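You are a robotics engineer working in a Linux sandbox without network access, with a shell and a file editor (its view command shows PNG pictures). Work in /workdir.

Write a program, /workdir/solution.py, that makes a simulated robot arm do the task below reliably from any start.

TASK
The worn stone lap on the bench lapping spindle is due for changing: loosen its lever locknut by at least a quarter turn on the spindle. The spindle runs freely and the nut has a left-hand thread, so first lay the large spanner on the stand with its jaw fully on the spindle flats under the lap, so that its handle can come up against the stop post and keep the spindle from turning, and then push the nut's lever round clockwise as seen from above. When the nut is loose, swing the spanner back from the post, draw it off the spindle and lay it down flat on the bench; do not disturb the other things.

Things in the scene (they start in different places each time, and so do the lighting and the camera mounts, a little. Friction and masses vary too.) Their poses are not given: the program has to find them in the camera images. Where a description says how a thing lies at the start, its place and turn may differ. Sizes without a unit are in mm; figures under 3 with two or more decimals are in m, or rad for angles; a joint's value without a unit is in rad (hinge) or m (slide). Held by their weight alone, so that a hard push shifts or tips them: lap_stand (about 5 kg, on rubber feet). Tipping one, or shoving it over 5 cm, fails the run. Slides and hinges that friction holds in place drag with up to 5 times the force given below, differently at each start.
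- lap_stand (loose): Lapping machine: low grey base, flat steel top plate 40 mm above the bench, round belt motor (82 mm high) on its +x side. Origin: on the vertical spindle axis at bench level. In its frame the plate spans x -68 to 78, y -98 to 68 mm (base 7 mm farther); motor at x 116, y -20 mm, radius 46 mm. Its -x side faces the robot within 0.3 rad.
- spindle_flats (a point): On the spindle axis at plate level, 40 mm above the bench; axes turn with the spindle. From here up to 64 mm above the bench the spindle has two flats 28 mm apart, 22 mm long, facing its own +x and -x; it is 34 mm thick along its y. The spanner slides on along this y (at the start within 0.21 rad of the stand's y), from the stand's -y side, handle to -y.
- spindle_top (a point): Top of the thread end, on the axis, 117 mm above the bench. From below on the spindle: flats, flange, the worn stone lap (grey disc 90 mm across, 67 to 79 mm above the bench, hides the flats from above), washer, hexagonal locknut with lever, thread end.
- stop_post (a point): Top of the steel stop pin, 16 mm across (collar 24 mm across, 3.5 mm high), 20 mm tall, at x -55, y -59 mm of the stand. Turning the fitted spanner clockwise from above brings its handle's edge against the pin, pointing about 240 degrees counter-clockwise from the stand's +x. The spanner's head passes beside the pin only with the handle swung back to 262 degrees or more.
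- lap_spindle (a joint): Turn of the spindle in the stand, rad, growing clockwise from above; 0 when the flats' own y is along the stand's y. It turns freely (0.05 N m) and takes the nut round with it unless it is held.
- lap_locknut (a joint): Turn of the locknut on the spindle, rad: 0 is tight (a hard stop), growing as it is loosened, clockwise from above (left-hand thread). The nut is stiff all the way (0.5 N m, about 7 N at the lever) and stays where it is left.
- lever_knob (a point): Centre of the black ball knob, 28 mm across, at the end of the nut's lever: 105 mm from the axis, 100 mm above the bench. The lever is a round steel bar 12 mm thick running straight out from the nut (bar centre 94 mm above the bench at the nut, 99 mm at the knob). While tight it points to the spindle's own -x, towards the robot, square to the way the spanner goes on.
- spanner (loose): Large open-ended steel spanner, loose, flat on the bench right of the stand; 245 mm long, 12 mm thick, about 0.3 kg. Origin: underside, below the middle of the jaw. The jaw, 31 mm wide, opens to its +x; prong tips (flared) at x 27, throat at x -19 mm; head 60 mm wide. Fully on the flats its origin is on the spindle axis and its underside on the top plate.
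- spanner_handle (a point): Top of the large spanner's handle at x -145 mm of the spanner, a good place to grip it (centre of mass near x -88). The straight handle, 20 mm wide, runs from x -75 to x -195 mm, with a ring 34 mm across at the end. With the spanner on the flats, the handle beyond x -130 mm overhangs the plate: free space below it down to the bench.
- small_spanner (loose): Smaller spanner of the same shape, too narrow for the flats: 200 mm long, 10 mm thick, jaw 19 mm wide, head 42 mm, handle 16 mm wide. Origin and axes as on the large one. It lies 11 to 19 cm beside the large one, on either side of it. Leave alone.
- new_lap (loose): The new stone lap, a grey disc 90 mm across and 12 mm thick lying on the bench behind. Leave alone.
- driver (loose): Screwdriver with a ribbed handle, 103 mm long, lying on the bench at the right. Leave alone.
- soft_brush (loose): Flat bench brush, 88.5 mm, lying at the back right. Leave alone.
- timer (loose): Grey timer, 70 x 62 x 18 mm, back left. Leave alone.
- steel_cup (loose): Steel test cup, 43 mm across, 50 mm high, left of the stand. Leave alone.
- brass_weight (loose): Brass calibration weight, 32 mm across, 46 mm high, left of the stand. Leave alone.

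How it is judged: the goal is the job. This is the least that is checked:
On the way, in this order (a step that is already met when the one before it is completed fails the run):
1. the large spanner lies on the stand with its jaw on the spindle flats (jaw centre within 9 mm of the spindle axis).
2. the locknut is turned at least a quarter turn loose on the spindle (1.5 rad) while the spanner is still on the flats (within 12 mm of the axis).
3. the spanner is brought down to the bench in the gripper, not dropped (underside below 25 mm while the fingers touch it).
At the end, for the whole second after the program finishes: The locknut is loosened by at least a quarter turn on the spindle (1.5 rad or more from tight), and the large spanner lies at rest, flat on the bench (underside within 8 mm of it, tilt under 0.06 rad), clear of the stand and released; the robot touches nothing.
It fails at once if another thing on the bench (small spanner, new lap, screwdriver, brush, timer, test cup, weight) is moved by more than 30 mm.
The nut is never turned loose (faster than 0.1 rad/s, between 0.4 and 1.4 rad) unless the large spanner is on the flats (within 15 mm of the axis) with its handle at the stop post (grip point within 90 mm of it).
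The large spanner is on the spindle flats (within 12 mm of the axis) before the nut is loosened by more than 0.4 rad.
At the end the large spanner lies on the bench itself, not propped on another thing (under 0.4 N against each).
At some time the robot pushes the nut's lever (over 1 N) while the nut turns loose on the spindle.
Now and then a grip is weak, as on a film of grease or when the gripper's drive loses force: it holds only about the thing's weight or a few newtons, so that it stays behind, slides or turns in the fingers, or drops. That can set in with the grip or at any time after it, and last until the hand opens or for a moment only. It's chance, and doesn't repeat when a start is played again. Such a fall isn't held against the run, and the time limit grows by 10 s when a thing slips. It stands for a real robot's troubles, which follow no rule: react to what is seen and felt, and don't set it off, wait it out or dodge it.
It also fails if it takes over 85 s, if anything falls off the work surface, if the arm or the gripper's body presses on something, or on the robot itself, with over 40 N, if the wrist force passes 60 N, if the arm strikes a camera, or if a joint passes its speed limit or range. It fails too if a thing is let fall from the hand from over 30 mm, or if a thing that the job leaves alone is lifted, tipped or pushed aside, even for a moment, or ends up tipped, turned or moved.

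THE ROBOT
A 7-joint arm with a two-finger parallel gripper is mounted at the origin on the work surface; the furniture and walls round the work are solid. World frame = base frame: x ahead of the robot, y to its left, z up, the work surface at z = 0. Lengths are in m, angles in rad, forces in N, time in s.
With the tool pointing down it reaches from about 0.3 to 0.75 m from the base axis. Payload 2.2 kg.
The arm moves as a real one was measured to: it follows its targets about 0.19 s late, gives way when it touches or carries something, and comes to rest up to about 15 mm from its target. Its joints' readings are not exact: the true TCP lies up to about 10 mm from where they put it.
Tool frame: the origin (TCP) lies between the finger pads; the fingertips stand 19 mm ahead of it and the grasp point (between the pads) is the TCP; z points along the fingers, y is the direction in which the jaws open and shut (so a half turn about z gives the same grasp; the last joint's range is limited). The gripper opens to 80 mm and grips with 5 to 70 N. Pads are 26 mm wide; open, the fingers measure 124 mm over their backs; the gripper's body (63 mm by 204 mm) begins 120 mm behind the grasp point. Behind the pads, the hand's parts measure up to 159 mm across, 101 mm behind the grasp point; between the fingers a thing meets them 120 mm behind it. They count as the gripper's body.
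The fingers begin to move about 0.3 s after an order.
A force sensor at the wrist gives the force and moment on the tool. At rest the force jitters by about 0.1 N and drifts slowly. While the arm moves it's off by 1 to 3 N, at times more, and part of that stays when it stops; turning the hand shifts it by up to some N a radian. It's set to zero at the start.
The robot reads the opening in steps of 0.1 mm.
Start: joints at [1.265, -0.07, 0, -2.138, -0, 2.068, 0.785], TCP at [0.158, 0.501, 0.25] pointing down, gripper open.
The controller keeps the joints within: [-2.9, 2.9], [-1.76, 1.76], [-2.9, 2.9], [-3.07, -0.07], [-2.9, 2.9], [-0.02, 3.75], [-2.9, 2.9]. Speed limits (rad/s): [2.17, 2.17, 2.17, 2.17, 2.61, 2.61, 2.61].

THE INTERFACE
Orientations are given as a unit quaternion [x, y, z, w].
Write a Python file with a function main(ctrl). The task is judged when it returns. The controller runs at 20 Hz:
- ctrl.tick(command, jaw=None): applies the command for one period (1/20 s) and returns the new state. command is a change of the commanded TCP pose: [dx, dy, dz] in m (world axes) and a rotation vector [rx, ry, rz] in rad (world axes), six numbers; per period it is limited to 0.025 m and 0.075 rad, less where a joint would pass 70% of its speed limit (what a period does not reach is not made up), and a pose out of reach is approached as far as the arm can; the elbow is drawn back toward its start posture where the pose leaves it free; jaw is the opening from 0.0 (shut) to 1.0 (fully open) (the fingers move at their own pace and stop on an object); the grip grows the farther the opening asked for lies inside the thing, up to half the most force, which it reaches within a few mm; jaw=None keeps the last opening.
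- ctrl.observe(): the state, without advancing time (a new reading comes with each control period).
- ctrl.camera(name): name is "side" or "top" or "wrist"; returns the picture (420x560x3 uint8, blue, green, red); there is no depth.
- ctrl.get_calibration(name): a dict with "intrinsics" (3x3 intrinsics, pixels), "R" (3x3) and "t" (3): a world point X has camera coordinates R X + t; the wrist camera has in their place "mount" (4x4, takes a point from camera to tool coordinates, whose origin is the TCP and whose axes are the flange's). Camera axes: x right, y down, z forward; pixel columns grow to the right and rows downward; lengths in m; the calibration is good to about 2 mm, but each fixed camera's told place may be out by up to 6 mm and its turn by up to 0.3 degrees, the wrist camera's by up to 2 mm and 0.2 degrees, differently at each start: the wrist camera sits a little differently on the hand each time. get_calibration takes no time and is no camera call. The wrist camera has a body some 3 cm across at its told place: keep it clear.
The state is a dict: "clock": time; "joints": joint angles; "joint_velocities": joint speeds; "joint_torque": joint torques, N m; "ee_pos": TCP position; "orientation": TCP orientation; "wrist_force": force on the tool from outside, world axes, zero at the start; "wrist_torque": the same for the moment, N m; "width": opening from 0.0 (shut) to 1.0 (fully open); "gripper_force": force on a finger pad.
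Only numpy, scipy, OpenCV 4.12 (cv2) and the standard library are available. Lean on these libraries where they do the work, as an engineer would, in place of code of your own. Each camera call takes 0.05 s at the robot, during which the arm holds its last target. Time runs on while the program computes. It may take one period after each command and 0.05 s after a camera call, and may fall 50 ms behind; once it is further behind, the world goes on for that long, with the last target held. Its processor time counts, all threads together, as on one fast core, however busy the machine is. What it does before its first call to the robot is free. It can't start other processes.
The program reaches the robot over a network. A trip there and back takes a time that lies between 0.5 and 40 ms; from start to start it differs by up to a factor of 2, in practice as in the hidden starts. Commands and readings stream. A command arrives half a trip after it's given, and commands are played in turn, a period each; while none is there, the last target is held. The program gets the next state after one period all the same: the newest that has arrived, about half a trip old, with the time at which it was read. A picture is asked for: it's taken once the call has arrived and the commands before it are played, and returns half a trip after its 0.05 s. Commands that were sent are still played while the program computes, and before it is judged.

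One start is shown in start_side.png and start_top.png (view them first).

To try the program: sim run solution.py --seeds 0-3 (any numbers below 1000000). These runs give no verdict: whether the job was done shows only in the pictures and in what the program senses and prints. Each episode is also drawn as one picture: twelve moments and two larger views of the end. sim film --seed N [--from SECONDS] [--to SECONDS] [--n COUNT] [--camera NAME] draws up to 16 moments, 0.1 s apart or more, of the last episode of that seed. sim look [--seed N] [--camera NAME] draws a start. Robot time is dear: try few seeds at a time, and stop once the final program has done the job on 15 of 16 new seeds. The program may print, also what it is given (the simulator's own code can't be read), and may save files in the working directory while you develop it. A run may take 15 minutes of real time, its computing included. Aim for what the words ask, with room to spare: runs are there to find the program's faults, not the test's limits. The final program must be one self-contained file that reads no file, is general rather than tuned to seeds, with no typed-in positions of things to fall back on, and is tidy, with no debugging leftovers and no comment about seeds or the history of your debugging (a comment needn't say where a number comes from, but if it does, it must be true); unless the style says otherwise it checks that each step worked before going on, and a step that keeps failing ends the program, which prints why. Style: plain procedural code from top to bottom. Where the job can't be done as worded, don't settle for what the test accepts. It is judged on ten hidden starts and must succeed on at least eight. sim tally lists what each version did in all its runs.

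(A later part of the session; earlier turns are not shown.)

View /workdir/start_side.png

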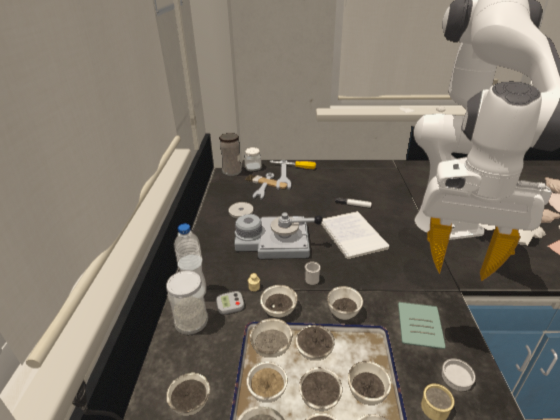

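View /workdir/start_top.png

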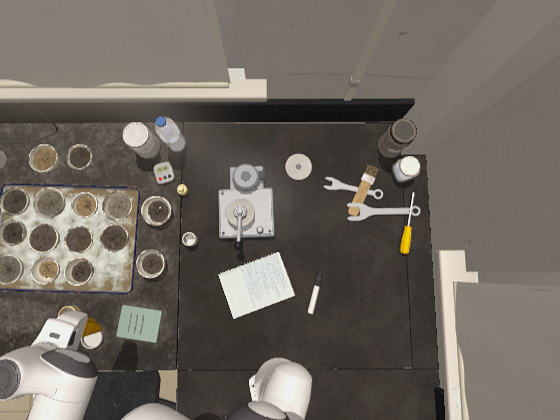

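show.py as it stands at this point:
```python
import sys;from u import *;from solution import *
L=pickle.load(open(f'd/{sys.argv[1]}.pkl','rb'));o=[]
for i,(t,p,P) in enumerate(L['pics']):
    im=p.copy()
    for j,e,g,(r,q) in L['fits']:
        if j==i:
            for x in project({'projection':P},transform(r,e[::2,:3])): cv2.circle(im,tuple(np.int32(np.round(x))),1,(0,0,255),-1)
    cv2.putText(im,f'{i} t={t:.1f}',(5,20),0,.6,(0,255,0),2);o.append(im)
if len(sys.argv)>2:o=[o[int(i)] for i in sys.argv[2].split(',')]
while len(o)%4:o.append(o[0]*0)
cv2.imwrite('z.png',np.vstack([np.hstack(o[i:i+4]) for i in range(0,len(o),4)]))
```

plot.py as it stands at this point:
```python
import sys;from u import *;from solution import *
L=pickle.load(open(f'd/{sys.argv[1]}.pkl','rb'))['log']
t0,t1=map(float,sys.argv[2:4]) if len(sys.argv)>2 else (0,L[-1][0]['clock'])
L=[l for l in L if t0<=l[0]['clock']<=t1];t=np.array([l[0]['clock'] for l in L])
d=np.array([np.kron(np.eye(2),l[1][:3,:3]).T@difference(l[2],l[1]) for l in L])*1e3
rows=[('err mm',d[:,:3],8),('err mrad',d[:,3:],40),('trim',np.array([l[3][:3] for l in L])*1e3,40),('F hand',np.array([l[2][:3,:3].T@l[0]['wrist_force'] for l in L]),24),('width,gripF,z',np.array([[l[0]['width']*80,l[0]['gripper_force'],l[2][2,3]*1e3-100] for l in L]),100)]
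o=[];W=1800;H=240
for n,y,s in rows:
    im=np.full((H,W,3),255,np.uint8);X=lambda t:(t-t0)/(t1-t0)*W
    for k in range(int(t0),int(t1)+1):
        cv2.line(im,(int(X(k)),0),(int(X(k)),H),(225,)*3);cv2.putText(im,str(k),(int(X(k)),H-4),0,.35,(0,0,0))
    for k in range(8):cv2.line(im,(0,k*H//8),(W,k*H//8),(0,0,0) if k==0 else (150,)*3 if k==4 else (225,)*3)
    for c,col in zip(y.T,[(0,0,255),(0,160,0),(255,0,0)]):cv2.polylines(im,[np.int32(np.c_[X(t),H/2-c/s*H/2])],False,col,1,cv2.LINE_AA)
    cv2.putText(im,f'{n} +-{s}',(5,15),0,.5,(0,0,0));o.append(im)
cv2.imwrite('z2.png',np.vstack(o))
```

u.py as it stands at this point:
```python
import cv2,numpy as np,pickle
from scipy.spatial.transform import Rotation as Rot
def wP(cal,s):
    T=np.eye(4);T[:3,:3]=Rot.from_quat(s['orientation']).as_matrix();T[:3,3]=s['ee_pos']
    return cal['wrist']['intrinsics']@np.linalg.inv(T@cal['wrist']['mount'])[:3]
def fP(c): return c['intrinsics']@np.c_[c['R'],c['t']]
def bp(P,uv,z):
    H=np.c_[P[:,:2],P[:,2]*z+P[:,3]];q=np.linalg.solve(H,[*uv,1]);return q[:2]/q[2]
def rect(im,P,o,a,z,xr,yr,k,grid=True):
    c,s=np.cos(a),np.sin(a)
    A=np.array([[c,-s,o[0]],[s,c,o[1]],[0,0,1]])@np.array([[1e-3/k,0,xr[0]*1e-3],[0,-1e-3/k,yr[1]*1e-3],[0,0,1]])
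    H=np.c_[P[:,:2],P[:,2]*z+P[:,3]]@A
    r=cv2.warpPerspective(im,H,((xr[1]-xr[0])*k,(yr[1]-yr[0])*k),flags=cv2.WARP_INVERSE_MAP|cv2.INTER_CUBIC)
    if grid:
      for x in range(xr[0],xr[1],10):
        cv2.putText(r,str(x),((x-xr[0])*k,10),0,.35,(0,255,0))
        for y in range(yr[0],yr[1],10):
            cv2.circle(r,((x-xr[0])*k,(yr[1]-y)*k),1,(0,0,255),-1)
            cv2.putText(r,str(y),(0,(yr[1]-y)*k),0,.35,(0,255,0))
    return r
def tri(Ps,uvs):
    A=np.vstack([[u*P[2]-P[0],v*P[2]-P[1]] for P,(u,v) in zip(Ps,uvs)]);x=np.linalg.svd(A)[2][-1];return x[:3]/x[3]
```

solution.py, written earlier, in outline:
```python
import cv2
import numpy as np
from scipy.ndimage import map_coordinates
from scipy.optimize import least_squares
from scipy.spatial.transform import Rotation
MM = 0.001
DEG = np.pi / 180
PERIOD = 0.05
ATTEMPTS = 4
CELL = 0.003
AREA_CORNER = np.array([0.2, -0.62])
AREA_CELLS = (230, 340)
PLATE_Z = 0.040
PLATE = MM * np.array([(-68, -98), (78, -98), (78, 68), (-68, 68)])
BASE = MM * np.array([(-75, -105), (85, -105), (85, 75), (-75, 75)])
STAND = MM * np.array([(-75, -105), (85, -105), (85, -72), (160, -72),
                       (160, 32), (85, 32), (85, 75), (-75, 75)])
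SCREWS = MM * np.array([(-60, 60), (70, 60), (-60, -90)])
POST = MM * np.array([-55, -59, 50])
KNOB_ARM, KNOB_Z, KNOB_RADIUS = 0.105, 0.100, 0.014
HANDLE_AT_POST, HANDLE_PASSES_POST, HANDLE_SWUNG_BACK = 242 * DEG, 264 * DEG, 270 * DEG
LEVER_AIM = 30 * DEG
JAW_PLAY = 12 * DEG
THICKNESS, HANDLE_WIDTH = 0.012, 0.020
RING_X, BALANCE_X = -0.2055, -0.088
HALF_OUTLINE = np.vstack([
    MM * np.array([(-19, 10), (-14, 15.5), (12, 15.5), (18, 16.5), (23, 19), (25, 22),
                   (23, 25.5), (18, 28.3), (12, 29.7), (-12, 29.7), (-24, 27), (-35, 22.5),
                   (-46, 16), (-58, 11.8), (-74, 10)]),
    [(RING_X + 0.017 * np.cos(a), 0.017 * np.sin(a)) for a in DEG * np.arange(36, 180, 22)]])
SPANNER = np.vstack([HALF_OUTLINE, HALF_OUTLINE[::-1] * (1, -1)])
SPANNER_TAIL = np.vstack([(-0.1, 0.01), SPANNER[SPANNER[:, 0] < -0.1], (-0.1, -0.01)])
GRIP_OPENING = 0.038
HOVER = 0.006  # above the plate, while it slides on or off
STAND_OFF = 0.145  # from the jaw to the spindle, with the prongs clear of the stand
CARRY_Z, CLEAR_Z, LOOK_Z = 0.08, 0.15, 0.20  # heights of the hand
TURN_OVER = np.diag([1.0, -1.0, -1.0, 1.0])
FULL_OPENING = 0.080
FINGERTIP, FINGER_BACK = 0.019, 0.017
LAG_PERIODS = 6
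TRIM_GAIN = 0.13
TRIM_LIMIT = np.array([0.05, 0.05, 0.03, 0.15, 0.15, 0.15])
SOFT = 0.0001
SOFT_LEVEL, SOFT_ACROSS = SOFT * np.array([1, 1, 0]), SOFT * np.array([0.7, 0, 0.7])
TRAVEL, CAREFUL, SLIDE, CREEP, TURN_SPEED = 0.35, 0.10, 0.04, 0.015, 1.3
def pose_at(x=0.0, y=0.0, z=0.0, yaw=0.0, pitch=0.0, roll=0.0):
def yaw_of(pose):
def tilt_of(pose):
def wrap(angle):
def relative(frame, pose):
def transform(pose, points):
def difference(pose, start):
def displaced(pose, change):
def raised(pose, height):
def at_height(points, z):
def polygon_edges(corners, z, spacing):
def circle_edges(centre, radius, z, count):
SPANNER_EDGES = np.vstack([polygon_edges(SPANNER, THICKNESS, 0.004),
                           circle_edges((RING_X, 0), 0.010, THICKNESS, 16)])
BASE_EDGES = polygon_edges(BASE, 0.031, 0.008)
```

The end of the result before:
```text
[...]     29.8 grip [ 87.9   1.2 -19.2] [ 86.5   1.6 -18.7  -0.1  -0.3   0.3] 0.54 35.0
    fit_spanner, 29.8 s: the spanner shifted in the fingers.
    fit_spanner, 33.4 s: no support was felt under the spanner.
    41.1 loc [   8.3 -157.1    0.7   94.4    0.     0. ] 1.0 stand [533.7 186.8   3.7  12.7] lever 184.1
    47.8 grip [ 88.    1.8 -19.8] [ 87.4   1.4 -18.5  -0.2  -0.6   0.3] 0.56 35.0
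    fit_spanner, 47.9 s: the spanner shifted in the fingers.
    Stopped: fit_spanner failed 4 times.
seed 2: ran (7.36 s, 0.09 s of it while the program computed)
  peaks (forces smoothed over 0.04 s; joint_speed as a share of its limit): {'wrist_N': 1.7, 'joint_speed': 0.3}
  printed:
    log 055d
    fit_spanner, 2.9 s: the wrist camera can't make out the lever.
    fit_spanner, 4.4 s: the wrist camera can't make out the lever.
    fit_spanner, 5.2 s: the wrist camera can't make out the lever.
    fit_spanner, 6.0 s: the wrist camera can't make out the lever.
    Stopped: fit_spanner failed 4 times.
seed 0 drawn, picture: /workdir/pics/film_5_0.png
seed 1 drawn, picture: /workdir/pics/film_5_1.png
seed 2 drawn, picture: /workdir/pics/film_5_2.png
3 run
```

```bash
cd /workdir; sim tally; grep -c "def _pv" devtail.py; python3 show.py b4d2 1,2,5,9; cp z.png za.png; python3 show.py baab 3,4,5,9; cp z.png zb.png; python3 show.py 055d 0,1,2,3; python3 -c "
import cv2,numpy as np
cv2.imwrite('z.png',np.vstack([cv2.imread(f) for f in ('za.png','zb.png','z.png')]))"; python3 plot.py b4d2
```

View /workdir/z.png

View /workdir/z2.png

```text
version 1, ex1.py: 1 runs, on seeds 5; peak wrist force 1 N, highest fall 0 mm, largest shift of a thing to be left alone 0 mm
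version 2, dev.py: 1 runs, on seeds 5; peak wrist force 16 N, highest fall 0 mm, largest shift of a thing to be left alone 0 mm
version 3, dev.py: 3 runs, on seeds 0-2; peak wrist force 7 N, highest fall 0 mm, largest shift of a thing to be left alone 0 mm
The program as it stands hasn't run.
1
Traceback (most recent call last):
  File "/workdir/show.py", line 9, in <module>
    if len(sys.argv)>2:o=[o[int(i)] for i in sys.argv[2].split(',')]
                          ~^^^^^^^^
IndexError: list index out of range
Traceback (most recent call last):
  File "<string>", line 3, in <module>
    cv2.imwrite('z.png',np.vstack([cv2.imread(f) for f in ('za.png','zb.png','z.png')]))
                        ~~~~~~~~~^^^^^^^^^^^^^^^^^^^^^^^^^^^^^^^^^^^^^^^^^^^^^^^^^^^^^^
ValueError: all the input array dimensions except for the concatenation axis must match exactly, but along dimension 1, the array at index 0 has size 720 and the array at index 1 has size 2240
```

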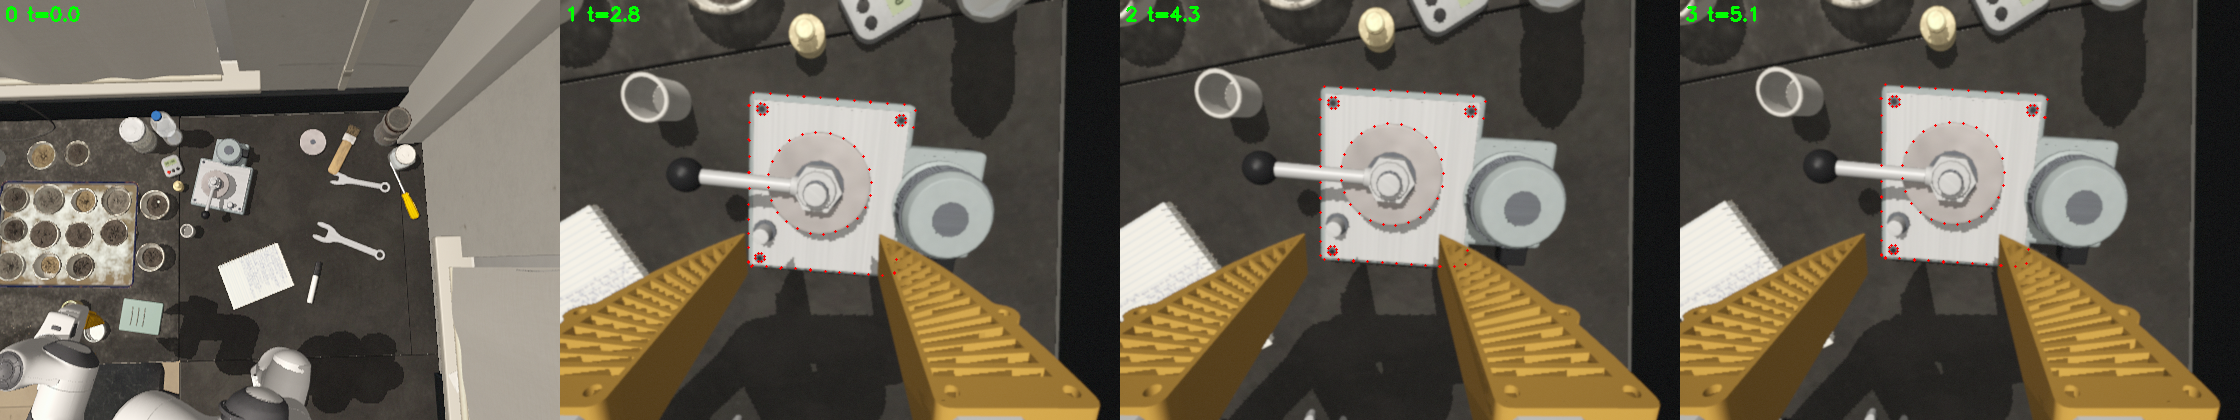

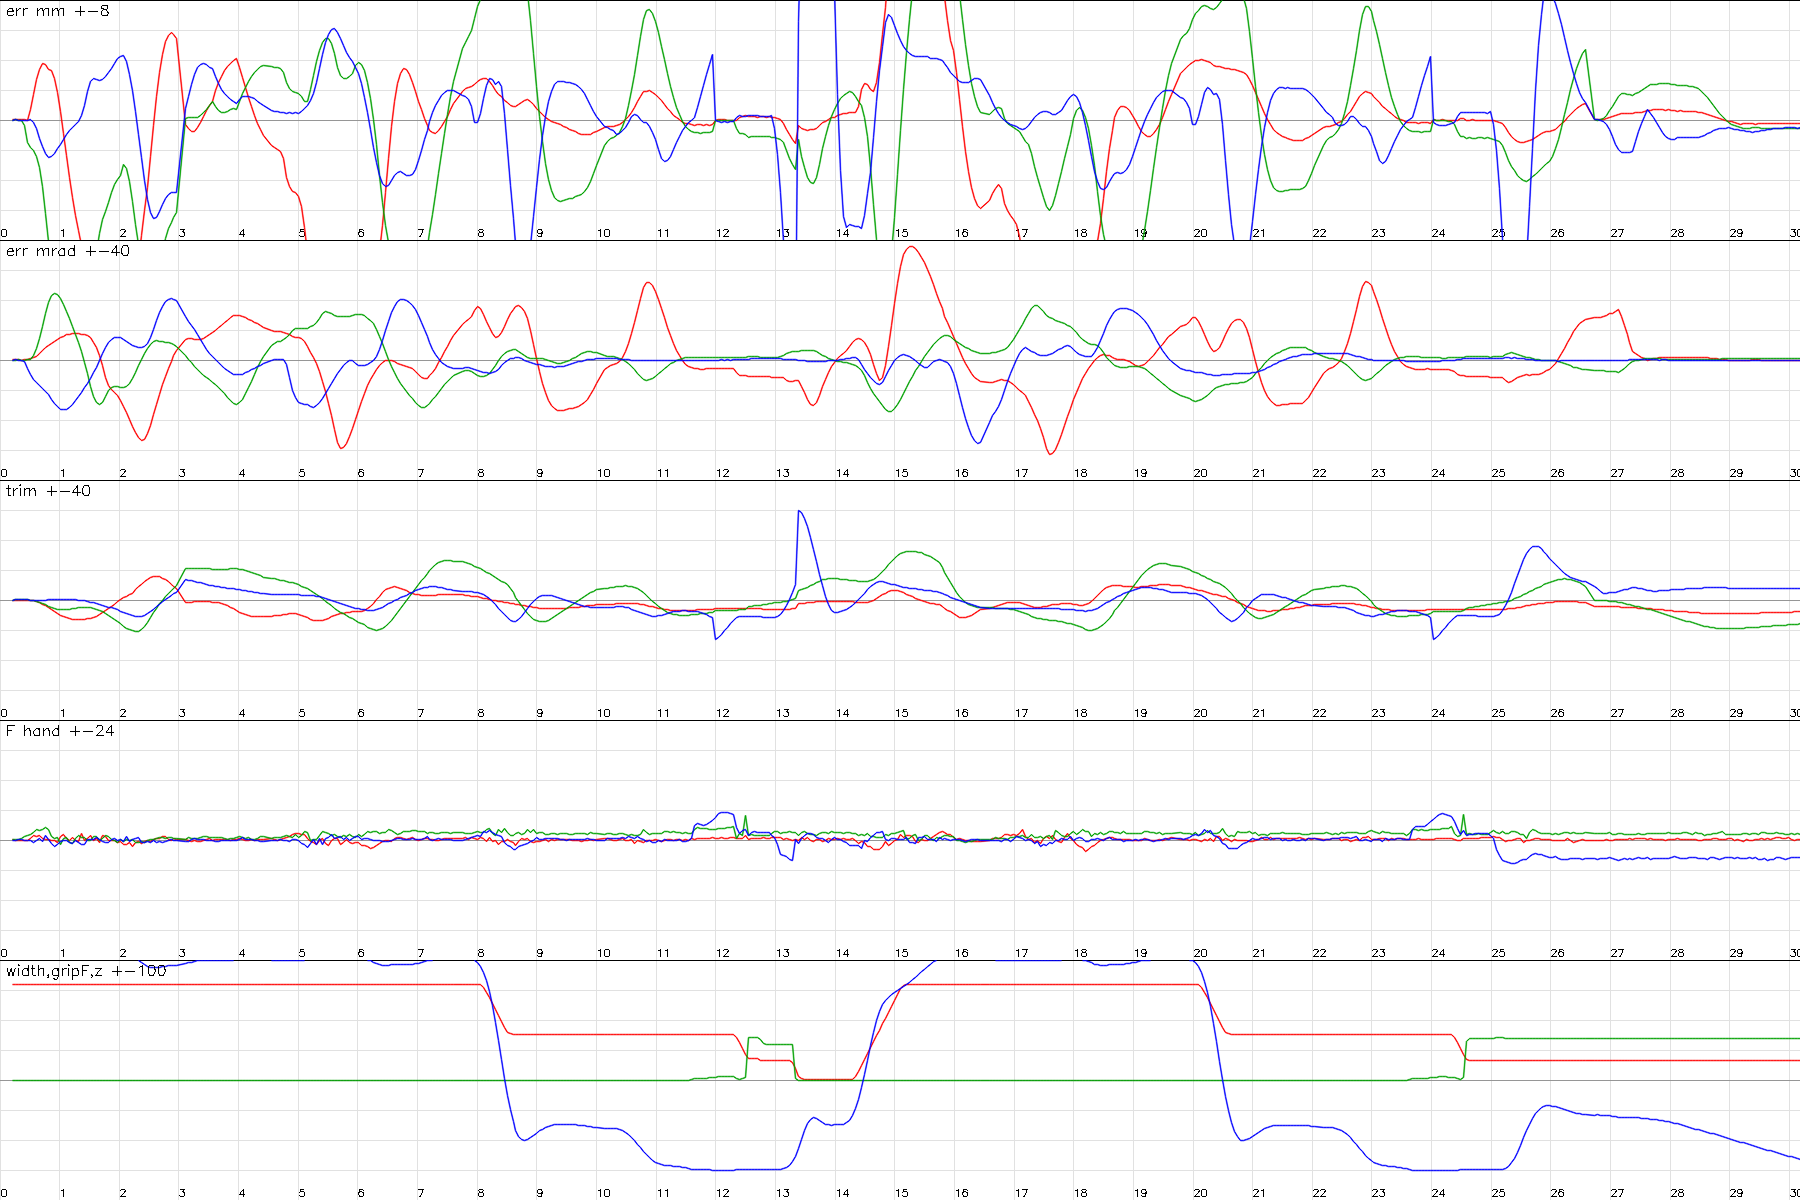

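```bash
cd /workdir; python3 show.py b4d2 1,2,4,8; python3 -c "
import cv2,numpy as np
cv2.imwrite('z.png',np.vstack([cv2.imread(f) for f in ('z.png','zb.png')]))"
cat > jid.py <<'E'
from u import *;from solution import *
import sys
DH=[(0,.333,0),(0,0,-np.pi/2),(0,.316,np.pi/2),(.0825,0,np.pi/2),(-.0825,.384,-np.pi/2),(0,0,np.pi/2),(.088,0,np.pi/2)]
def jac(q,p):
    T=np.eye(4);J=[]
    for (a,d,al),t in zip(DH,q):
        T=T@pose_at(a,roll=al)@pose_at(z=d,yaw=t);J.append(np.r_[np.cross(T[:3,2],p-T[:3,3]),T[:3,2]])
    return np.array(J).T,T
rows=[]
for n in sys.argv[1:]:
    L=pickle.load(open(f'd/{n}.pkl','rb'))['log'];E=[];V=[]
    for i in range(len(L)-5):
        s=L[i][0];g=L[i+5][1];cmd=displaced(g,np.kron(np.eye(2),g[:3,:3])@L[i][3]);h=L[i][2]
        q=s['joints'].copy();J,T=jac(q,h[:3,3]);tool=relative(T,h)
        for _ in range(3):
            _,T=jac(q,h[:3,3]);hh=T@tool;J,_=jac(q,hh[:3,3]);q+=np.linalg.pinv(J)@difference(cmd,hh)
        E.append(q-s['joints']);V.append(s['joint_velocities'])
    E=np.array(E);V=np.array(V);o=[]
    Q=np.array([l[0]['joints'] for l in L[:-5]]);pickle.dump((Q,Q+E,V),open(f'd/{n}.q','wb'))
    for j in range(7):
        A=np.c_[V[:,j],np.tanh(V[:,j]/.01),np.ones(len(V)),np.gradient(V[:,j])*20];c=least_squares(lambda c:A@c-E[:,j],np.zeros(4),loss='soft_l1',f_scale=.003).x;print(n,j+1,c.round(4),np.median(abs(A@c-E[:,j])).round(4))
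        im=np.full((300,280,3),255,np.uint8);cv2.line(im,(140,0),(140,300),(200,)*3);cv2.line(im,(0,150),(280,150),(200,)*3)
        for v,e in zip(V[:,j],E[:,j]):cv2.circle(im,(int(140+v*700),int(150-e*3000)),1,(0,0,200),-1)
        o.append(im)
    rows.append(np.hstack(o))
print(tool)
cv2.imwrite('z2.png',np.vstack(rows))
E
python3 jid.py b4d2 baab c990
python3 -c "
from u import *
for n in ('b4d2','baab','055d','c990'):
  L=pickle.load(open(f'd/{n}.pkl','rb'));p=L['pics'][1][1].astype(float)
  for r in (p[320:380,360:440],p[320:380,40:100]):
    r=r.reshape(-1,3);print(n,np.percentile(r[:,2]/(r[:,0]+1),[0,5,50]).round(2),r[:,2].min())
"
```

View /workdir/z.png

View /workdir/z2.png

```text
b4d2 1 [ 0.2009 -0.0043  0.0027  0.0243] 0.0019
b4d2 2 [ 0.2768  0.0161 -0.0042  0.0292] 0.0074
b4d2 3 [ 0.2234 -0.0047 -0.0053  0.0043] 0.0017
b4d2 4 [0.2852 0.0199 0.0008 0.0286] 0.0098
b4d2 5 [0.3718 0.0073 0.0023 0.0165] 0.0048
b4d2 6 [ 0.1955  0.024  -0.0041  0.0243] 0.0092
b4d2 7 [0.2483 0.0058 0.0076 0.0188] 0.0036
baab 1 [ 1.805e-01 -6.900e-03  1.000e-04  2.450e-02] 0.005
baab 2 [ 0.2328  0.018  -0.0057  0.0261] 0.008
baab 3 [ 0.2332 -0.009  -0.0011  0.0074] 0.0051
baab 4 [ 0.2674  0.0167 -0.0017  0.0257] 0.0093
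baab 5 [0.2869 0.0127 0.0033 0.0111] 0.0073
baab 6 [ 0.1755  0.0242 -0.003   0.0203] 0.0096
baab 7 [ 0.2021  0.0196 -0.003   0.0185] 0.0071
c990 1 [ 0.177  -0.0022  0.0038  0.0205] 0.0036
c990 2 [ 0.2472  0.0284 -0.0041  0.0349] 0.0078
c990 3 [ 0.2356 -0.0049 -0.0054  0.0043] 0.0082
c990 4 [ 0.2624  0.0268 -0.0049  0.0307] 0.0098
c990 5 [0.3247 0.0043 0.0033 0.0139] 0.0101
c990 6 [0.2092 0.0147 0.0078 0.0233] 0.0127
c990 7 [ 0.2312  0.0156 -0.0009  0.0203] 0.008
[[ 7.07388269e-01 -7.06825181e-01  9.48016169e-17 -5.07937117e-17]
 [-7.06825181e-01 -7.07388269e-01  2.08137080e-15 -8.15655730e-16]
 [-1.42583982e-15 -1.53791670e-15 -1.00000000e+00  2.93300000e-01]
 [ 0.00000000e+00  0.00000000e+00  0.00000000e+00  1.00000000e+00]]
b4d2 [2.52 2.66 2.8 ] 107.0
b4d2 [2.52 2.69 2.84] 105.0
baab [2.68 2.94 3.14] 90.0
baab [2.73 2.95 3.19] 85.0
055d [2.58 2.65 2.85] 93.0
055d [2.51 2.67 2.89] 83.0
c990 [2.5  2.89 3.21] 63.0
c990 [2.54 2.88 3.25] 63.0
```

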